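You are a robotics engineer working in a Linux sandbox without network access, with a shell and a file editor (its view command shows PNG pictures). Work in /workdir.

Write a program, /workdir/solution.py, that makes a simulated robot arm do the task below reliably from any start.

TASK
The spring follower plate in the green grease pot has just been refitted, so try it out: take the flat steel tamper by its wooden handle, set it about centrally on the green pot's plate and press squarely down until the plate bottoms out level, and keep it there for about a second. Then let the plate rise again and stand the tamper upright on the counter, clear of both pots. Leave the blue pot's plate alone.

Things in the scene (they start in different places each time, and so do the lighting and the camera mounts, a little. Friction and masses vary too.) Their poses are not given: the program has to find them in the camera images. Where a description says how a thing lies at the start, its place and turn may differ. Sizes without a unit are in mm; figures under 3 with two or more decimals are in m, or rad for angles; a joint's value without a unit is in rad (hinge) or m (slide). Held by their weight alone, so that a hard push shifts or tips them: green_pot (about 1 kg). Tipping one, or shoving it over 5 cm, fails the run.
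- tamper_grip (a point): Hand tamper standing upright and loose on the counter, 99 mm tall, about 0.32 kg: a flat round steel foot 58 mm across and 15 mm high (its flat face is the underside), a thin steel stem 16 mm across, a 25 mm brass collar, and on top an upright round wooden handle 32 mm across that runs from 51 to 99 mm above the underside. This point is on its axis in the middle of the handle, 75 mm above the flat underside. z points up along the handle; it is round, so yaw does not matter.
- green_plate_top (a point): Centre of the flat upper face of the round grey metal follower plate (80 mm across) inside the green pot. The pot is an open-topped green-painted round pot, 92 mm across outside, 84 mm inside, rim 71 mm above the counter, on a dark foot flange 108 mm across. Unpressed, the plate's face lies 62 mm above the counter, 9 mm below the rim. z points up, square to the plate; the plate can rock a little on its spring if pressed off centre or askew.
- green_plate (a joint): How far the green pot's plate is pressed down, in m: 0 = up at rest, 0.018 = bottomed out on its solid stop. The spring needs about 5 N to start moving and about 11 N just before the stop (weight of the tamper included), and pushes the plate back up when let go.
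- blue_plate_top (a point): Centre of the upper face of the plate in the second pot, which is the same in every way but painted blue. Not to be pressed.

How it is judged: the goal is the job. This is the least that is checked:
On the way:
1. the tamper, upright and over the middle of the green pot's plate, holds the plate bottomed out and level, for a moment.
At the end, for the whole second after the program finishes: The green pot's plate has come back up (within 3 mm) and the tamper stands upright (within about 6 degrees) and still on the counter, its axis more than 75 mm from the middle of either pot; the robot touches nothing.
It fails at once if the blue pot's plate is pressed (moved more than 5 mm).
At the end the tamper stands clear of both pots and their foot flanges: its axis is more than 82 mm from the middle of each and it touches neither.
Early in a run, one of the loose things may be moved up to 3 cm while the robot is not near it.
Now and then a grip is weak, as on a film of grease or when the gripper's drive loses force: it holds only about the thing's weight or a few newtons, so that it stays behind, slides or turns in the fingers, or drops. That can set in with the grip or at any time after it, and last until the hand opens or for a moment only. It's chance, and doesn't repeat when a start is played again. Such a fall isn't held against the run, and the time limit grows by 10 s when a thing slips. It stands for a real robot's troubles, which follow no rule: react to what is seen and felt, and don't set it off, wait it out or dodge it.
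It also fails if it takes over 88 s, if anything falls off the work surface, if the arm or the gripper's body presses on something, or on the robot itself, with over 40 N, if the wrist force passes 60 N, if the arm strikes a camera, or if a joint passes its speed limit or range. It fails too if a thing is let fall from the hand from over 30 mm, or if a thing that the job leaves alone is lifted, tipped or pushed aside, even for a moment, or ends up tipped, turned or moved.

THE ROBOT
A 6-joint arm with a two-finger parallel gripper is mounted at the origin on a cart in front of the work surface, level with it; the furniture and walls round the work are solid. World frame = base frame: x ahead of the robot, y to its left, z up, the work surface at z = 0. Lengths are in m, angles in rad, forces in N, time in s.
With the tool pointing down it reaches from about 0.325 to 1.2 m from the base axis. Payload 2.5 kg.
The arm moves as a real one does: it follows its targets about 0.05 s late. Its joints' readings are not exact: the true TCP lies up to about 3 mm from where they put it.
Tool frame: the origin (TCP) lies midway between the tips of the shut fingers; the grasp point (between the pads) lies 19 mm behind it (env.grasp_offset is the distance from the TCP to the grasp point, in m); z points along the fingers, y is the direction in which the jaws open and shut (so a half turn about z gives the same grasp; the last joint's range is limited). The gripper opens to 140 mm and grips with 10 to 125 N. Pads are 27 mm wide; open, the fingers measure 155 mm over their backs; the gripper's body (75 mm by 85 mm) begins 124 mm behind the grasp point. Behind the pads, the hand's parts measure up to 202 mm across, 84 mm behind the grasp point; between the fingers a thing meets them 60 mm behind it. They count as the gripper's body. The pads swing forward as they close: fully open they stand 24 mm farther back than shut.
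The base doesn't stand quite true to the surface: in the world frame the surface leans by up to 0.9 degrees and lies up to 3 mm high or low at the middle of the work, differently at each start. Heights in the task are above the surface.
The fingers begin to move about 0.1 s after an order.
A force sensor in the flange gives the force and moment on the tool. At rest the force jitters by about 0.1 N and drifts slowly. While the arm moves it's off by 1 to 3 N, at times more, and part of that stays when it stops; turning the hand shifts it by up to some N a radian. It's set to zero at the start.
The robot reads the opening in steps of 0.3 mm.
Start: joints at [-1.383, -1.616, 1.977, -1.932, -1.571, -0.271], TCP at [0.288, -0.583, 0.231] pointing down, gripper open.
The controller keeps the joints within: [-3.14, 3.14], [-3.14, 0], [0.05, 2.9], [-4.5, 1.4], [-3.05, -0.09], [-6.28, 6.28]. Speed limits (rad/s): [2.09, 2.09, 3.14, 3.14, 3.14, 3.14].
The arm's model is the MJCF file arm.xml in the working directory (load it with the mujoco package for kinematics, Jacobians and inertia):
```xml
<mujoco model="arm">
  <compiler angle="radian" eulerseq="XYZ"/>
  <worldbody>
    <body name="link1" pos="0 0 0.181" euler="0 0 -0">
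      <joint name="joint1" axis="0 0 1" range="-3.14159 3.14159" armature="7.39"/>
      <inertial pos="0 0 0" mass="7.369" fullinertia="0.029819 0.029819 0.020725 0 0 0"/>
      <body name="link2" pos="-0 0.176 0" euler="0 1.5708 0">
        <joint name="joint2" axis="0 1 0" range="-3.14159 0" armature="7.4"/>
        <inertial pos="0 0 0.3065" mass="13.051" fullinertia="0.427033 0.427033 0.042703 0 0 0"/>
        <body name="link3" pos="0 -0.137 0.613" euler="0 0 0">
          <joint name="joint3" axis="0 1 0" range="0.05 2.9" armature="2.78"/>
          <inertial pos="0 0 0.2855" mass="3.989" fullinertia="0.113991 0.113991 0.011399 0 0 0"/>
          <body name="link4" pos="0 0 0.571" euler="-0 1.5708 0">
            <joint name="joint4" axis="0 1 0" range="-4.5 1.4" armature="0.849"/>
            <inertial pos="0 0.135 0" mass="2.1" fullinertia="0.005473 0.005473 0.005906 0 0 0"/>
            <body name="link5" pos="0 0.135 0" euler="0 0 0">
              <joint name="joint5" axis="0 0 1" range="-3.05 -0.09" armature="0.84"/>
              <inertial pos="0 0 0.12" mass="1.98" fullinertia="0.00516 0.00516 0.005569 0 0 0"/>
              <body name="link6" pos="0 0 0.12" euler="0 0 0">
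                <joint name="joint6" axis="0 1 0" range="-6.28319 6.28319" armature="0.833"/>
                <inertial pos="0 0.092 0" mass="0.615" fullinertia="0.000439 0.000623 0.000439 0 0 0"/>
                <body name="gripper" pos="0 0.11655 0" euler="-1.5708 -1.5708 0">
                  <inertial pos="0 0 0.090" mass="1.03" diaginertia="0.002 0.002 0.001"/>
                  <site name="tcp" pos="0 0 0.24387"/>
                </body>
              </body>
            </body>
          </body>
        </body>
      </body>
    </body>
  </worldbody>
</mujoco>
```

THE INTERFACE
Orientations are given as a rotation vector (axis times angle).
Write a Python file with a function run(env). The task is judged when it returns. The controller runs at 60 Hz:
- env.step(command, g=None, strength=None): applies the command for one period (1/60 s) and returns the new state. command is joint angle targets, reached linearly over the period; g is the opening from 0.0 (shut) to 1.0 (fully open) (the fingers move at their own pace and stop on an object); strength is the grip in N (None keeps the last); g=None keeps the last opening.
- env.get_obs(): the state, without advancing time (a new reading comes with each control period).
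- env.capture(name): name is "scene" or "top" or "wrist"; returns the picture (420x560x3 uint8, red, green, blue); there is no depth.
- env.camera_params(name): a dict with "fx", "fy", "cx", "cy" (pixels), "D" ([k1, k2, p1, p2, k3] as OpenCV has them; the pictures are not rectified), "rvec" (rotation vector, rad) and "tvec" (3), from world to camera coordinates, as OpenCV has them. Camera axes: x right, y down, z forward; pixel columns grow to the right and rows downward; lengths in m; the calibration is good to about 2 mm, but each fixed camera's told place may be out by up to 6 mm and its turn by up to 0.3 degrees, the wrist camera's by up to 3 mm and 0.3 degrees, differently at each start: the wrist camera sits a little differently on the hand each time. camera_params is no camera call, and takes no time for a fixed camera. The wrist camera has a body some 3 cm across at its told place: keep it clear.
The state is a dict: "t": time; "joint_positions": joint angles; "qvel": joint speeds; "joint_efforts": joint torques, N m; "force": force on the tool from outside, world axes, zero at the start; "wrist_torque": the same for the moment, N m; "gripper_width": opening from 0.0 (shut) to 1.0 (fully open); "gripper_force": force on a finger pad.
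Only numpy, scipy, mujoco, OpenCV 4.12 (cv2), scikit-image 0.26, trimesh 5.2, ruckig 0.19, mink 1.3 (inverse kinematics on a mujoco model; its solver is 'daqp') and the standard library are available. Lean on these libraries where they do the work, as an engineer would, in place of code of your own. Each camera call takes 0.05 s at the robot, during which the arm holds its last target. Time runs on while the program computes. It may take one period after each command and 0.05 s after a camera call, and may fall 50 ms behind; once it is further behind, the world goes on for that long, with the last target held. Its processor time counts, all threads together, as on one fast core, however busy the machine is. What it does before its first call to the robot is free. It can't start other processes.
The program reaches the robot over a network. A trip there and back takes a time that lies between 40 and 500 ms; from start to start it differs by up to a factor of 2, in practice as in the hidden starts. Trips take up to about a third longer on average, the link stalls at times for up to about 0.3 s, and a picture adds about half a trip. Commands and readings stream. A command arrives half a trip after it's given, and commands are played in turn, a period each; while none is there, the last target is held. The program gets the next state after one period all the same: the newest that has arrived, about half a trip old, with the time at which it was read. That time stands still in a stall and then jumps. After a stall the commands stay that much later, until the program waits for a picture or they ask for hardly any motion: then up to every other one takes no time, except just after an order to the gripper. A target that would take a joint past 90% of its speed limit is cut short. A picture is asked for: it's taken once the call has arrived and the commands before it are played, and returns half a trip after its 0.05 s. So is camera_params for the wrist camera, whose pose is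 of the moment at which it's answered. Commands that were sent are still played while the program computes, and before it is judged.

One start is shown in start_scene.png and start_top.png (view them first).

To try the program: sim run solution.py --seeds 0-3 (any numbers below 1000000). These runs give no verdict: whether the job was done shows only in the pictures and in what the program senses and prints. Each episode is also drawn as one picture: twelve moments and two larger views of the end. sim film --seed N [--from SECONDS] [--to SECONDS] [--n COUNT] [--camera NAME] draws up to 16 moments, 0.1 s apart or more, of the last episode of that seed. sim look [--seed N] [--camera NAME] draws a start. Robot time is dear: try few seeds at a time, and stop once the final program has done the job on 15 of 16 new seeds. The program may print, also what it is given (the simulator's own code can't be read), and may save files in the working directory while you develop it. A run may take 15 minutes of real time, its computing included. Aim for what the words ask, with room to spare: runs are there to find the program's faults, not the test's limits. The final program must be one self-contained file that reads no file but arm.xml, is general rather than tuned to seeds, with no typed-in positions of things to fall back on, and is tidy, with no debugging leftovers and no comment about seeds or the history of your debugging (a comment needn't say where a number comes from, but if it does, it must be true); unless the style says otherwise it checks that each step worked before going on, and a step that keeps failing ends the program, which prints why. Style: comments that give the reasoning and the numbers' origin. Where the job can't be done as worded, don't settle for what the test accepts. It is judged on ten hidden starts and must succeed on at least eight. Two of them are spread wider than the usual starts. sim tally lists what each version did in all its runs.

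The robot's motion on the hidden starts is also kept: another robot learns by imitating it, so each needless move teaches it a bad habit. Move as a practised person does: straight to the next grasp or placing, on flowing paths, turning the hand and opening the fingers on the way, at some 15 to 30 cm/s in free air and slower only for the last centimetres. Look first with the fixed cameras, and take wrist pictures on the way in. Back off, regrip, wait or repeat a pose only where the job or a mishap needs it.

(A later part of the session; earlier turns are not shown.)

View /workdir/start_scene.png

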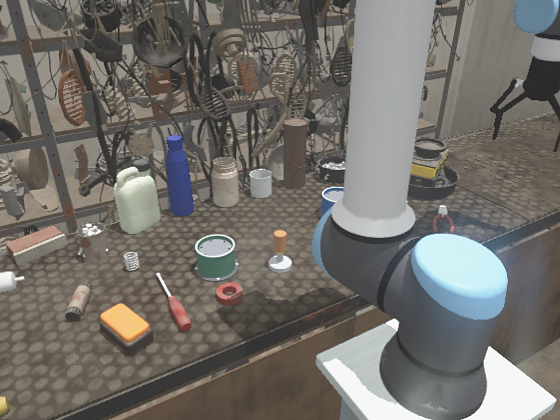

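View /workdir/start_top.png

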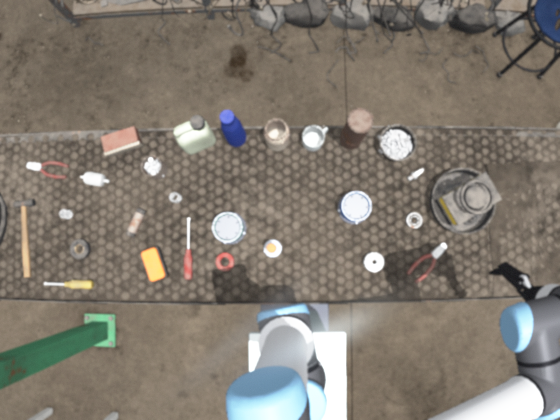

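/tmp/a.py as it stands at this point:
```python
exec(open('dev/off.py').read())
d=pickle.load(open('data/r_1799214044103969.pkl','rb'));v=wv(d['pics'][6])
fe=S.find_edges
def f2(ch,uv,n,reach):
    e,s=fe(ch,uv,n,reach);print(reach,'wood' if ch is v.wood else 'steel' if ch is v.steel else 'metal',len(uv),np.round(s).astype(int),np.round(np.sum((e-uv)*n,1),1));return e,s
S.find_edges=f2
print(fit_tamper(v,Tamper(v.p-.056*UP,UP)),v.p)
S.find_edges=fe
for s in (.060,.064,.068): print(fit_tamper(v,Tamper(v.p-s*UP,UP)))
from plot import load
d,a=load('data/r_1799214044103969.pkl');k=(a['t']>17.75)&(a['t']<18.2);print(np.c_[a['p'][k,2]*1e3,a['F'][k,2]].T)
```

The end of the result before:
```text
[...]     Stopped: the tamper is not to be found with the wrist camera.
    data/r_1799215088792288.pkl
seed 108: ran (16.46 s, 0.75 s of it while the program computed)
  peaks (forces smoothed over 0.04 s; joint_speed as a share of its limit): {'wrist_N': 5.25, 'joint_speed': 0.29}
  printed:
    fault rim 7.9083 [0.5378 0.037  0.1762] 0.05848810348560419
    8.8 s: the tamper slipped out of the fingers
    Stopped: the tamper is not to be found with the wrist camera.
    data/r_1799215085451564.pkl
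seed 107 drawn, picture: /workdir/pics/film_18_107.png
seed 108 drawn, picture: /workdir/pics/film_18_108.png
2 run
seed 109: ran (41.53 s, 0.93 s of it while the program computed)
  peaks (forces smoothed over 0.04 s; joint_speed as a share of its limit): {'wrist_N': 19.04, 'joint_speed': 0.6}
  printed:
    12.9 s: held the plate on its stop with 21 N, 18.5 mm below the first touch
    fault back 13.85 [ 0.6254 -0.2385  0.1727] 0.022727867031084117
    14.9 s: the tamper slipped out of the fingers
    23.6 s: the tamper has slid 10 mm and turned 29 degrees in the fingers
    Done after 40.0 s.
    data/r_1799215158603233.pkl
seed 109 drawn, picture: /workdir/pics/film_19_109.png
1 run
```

```bash
cd /workdir; i=0; for f in 1799215088792288 1799215085451564 1799215158603233; do python dev/plot.py data/r_$f.pkl; i=$((i+1)); cp /tmp/pics.png /tmp/p$i.png; done
```

View /tmp/p1.png

View /tmp/p2.png

View /tmp/p3.png

View /workdir/pics/film_19_109.png

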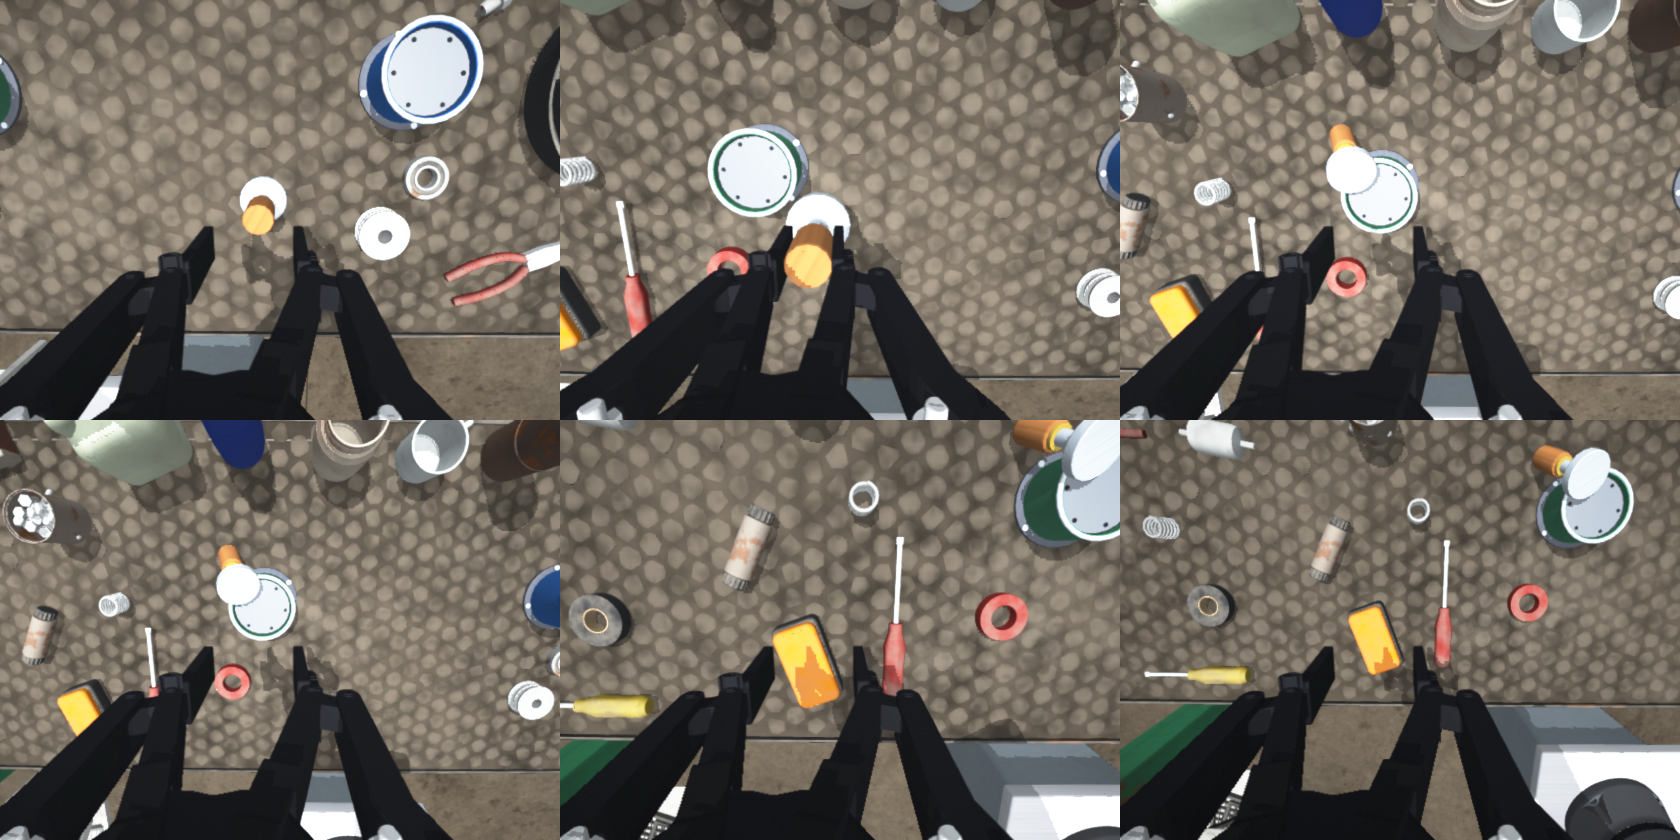

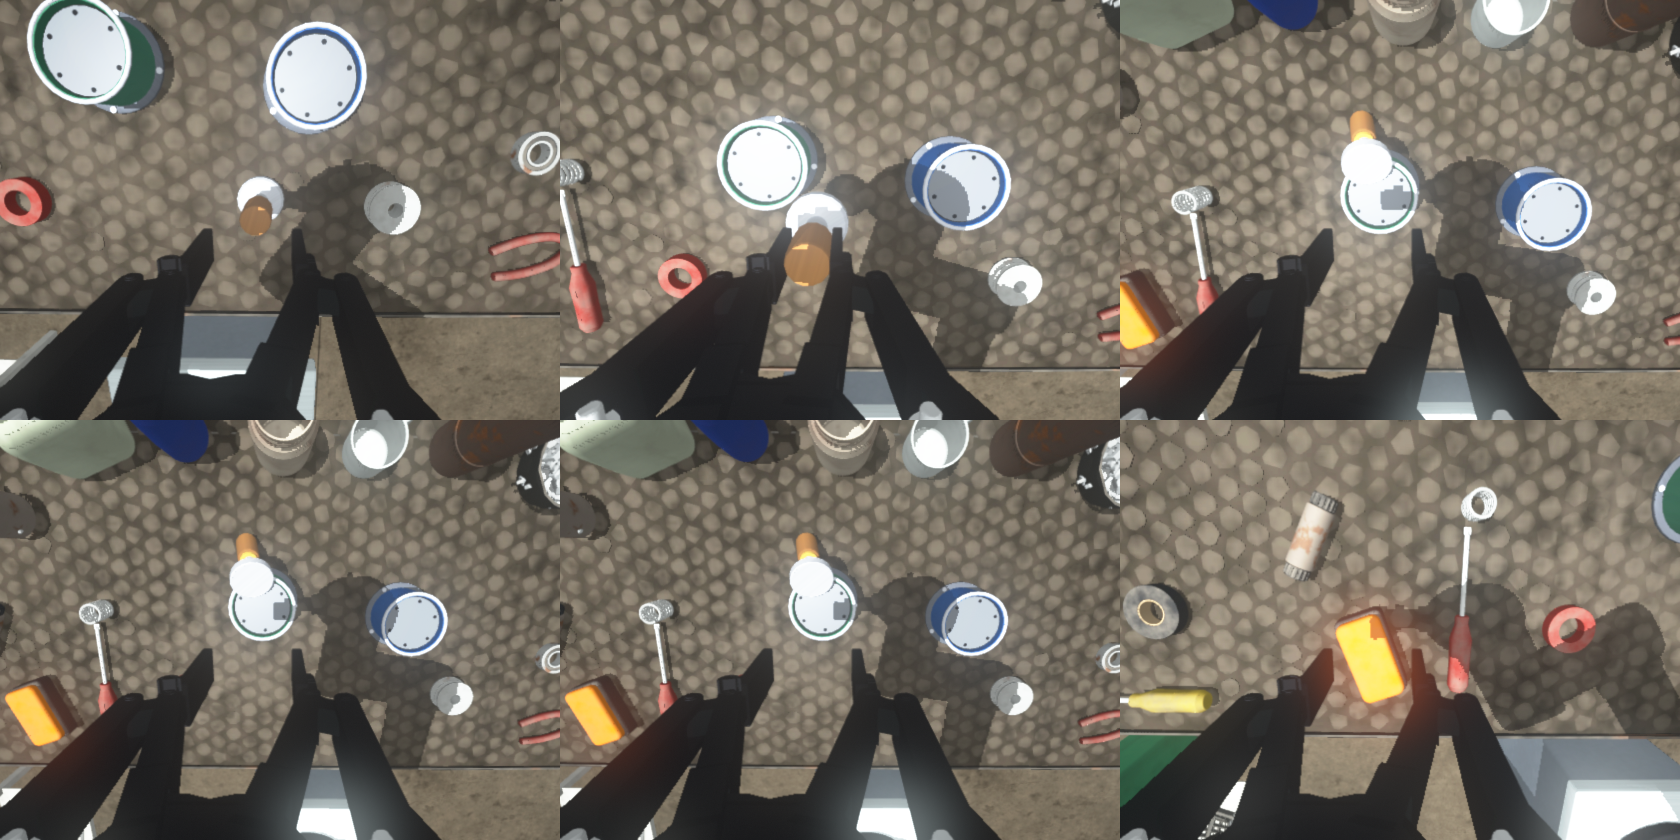

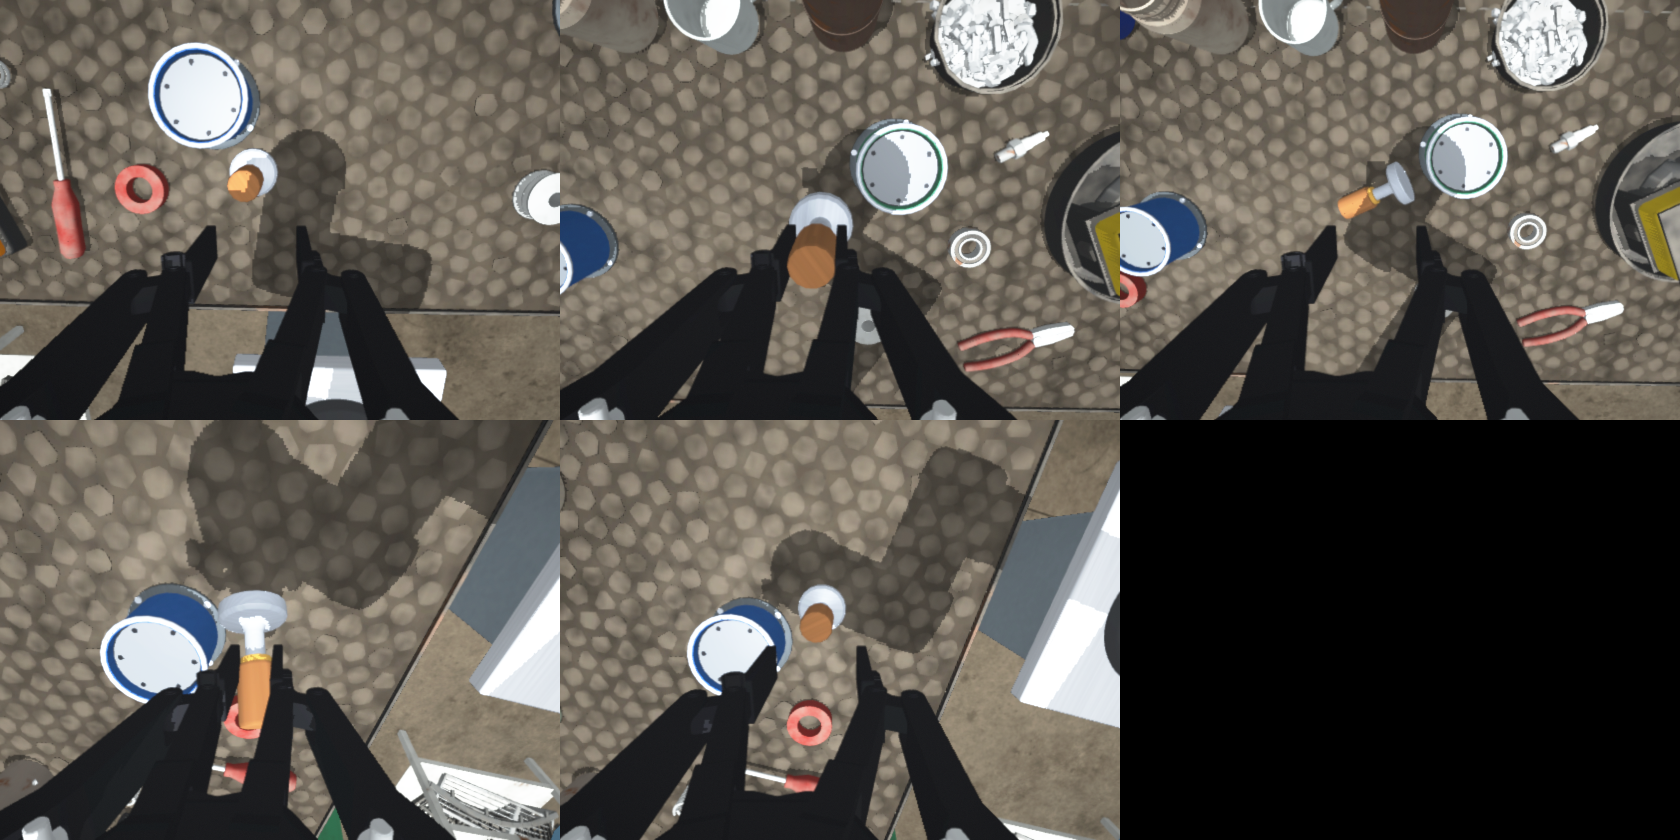

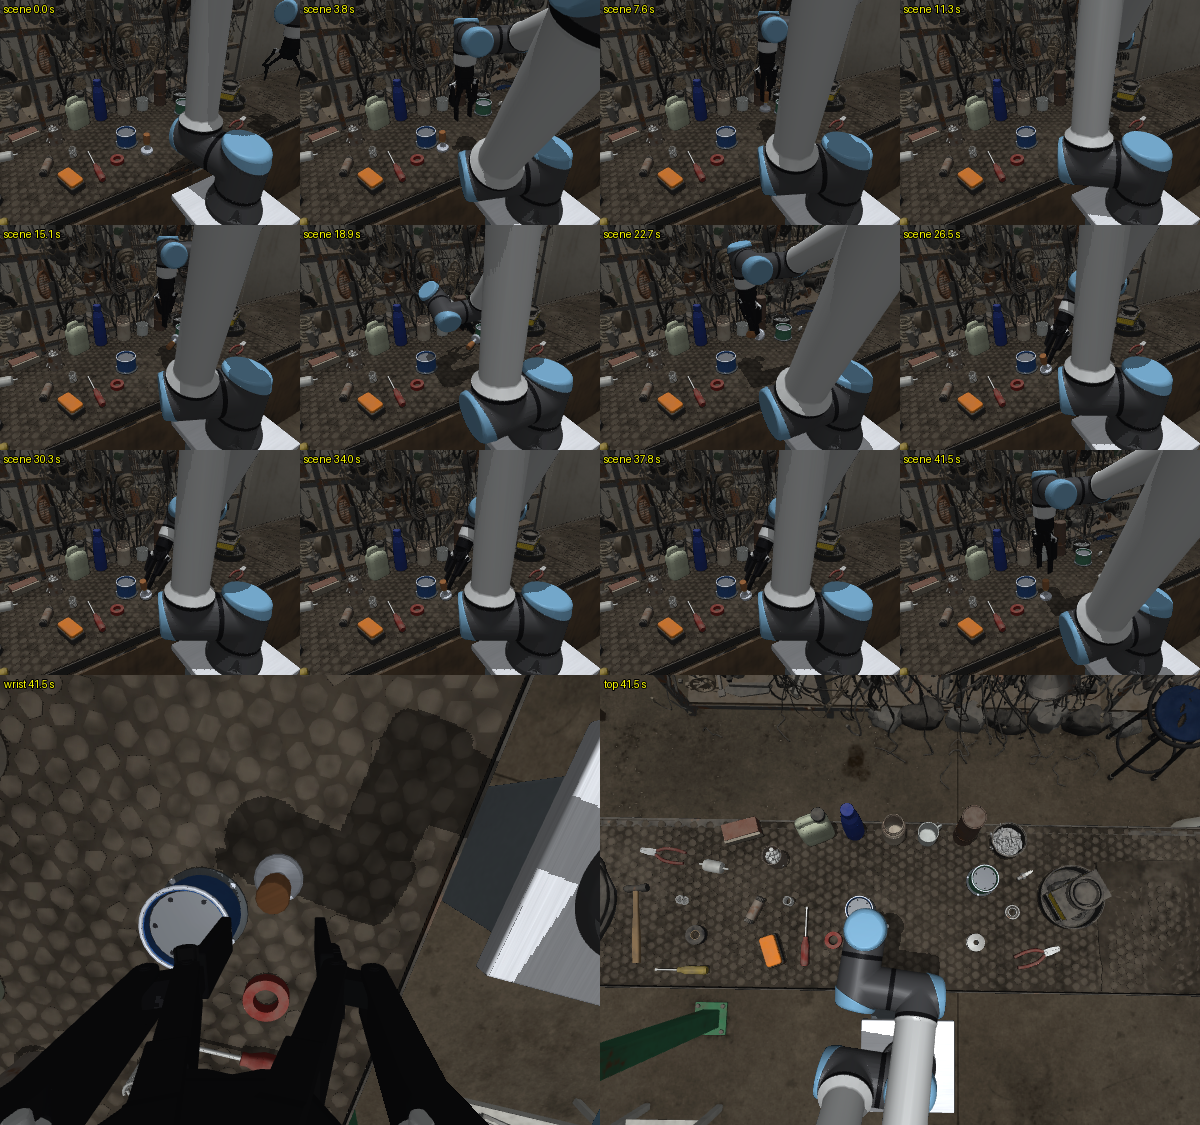

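```bash
cd /workdir; python dev/plot.py data/r_1799215158603233.pkl; cat > /tmp/a.py <<'E'
exec(open('dev/off.py').read())
ft=S.fit_tamper
def f2(v,g):
    T,s=ft(v,g);print('    ',T.foot,round(np.degrees(tilt_of(T))),round(s,2));return T,s
S.fit_tamper=f2
ims=[]
for f,ks in (('1799215158603233',(4,6)),('1799215088792288',(4,5,6)),('1799215085451564',(4,5,6,7)),('1799215040639407',(4,))):
    P=pickle.load(open(f'data/r_{f}.pkl','rb'))['pics'];pots=survey_pots(mk(P[0][1],P[0][2]),mk(P[1][1],P[1][2]))
    for k in ks:
        v=wv(P[k]);print(f,k,v.p);T=best_fit(v,resting_guesses(v,v.p-.159*UP,.35 if v.p[2]>.26 else .06,pots))
        if T: ims.append(crop(v,T,k=3))
P=pickle.load(open(f'data/r_1799215158603233.pkl','rb'))['pics'];v=wv(P[5]);print(v.p,v.Rt)
for a in (-.5,-.3,-.1,0,.1,.3,.5):
    ax=Rotation.from_rotvec(a*v.Rt[:,1]).apply(UP);T,s=f2(v,Tamper(v.p-.0188*v.Rt[:,2]-.075*ax,ax));ims.append(crop(v,T,n=90,k=2))
sheet(ims)
E
python /tmp/a.py
```

View /tmp/a.png

View /tmp/plot.png

```text
1799215158603233 4 [ 0.5844 -0.1605  0.221 ]
     [ 0.5884 -0.1398  0.0008] 10 0.24
     [ 0.6291 -0.1932  0.0018] 8 0.18
     [ 0.5941 -0.1856  0.0059] 56 0.56
     [ 0.5923 -0.173   0.0069] 36 0.4
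     [ 0.5123 -0.0668  0.034 ] 89 0.24
     [ 0.5995 -0.1454 -0.0003] 18 0.34
     [ 0.6172 -0.2506  0.0176] 40 0.15
     [ 0.6004 -0.2762  0.0255] 86 0.15
1799215158603233 6 [0.4352 0.115  0.1575]
     [ 0.4411  0.1027 -0.0012] 0 1.0
1799215088792288 4 [0.5769 0.1594 0.221 ]
     [0.5317 0.1382 0.0018] 5 0.22
     [0.6341 0.1211 0.0015] 9 0.14
     [0.5536 0.1504 0.0139] 25 0.23
     [0.5667 0.1454 0.019 ] 34 0.25
     [0.5873 0.1467 0.02  ] 47 0.15
     [0.4372 0.1019 0.0325] 93 0.17
     [0.5919 0.1624 0.0239] 47 0.17
     [0.6098 0.1964 0.0287] 87 0.16
1799215088792288 5 [0.5769 0.1594 0.279 ]
     [0.4184 0.4492 0.0011] 11 0.2
     [ 0.6513  0.2249 -0.0007] 12 0.37
     [0.315  0.4823 0.0345] 91 0.17
     [0.3823 0.4444 0.0155] 39 0.31
     [0.578  0.1843 0.0609] 116 0.27
     [0.4116 0.4632 0.0106] 24 0.45
     [0.6032 0.2033 0.0136] 30 0.41
     [0.409  0.4679 0.0128] 27 0.4
1799215088792288 6 [0.4377 0.4482 0.1696]
     [0.4229 0.4831 0.0037] 5 0.22
     [0.3618 0.4548 0.0026] 13 0.22
     [0.3803 0.5266 0.0614] 107 0.12
     [0.348  0.5475 0.0171] 83 0.15
     [0.4082 0.4744 0.0064] 13 0.26
     [0.3291 0.3889 0.0215] 46 0.08
     [0.3968 0.5016 0.0194] 27 0.2
     [0.3644 0.5166 0.0291] 52 0.31
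1799215085451564 4 [0.5683 0.0787 0.221 ]
     [0.6179 0.0322 0.0005] 6 0.08
     [0.5163 0.0267 0.0005] 7 0.07
     [0.6088 0.0987 0.0307] 54 0.2
     [ 0.6119  0.1122 -0.0056] 63 0.2
     [0.5573 0.063  0.014 ] 39 0.15
     [0.4063 0.0032 0.029 ] 90 0.0
     [0.6036 0.0595 0.0093] 18 0.16
     [0.5582 0.0241 0.0131] 27 0.01
1799215085451564 5 [0.5683 0.0786 0.279 ]
     [0.4065 0.3905 0.0147] 43 0.52
     [0.4101 0.4773 0.0104] 29 0.28
     [0.3995 0.4676 0.0204] 35 0.27
     [0.4168 0.4714 0.0179] 43 0.36
     [0.4137 0.4338 0.0156] 82 0.3
     [0.4189 0.4794 0.0156] 30 0.25
     [0.3637 0.4444 0.0311] 53 0.28
     [0.3234 0.4911 0.039 ] 96 0.22
1799215085451564 6 [0.5683 0.0787 0.279 ]
     [0.4089 0.4778 0.0075] 28 0.27
     [0.3705 0.4145 0.0012] 9 0.31
     [0.4232 0.481  0.0158] 30 0.29
     [0.3635 0.4439 0.0312] 53 0.28
     [0.3231 0.493  0.0373] 97 0.24
     [0.393  0.4685 0.0184] 34 0.27
     [0.4173 0.4716 0.0173] 43 0.33
     [0.4151 0.4329 0.0167] 82 0.35
1799215085451564 7 [0.4236 0.4544 0.1659]
     [ 0.4083  0.4834 -0.0027] 9 0.32
     [ 0.3704  0.4475 -0.0002] 2 0.2
     [0.4002 0.479  0.0027] 14 0.29
     [0.3833 0.4804 0.0121] 26 0.26
     [0.3528 0.4796 0.0231] 48 0.21
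     [0.3255 0.4698 0.0324] 86 0.27
     [0.3927 0.4705 0.0077] 19 0.2
     [0.3357 0.4449 0.0142] 26 0.21
1799215040639407 4 [ 0.6289 -0.193   0.221 ]
     [ 0.6264 -0.1916  0.0589] 1 0.97
[0.4361 0.1201 0.1048] [[ 0.2538 -0.9659 -0.0511]
 [-0.9473 -0.2589  0.1887]
 [-0.1955  0.0005 -0.9807]]
     [0.4341 0.1551 0.0582] 28 0.25
     [0.4358 0.1365 0.051 ] 11 0.41
     [0.4338 0.1203 0.0548] 23 0.25
     [0.4409 0.11   0.0479] 1 0.14
     [0.4389 0.1107 0.0401] 8 0.18
     [0.4453 0.0992 0.0444] 11 0.23
     [0.4462 0.0966 0.0469] 13 0.19
```

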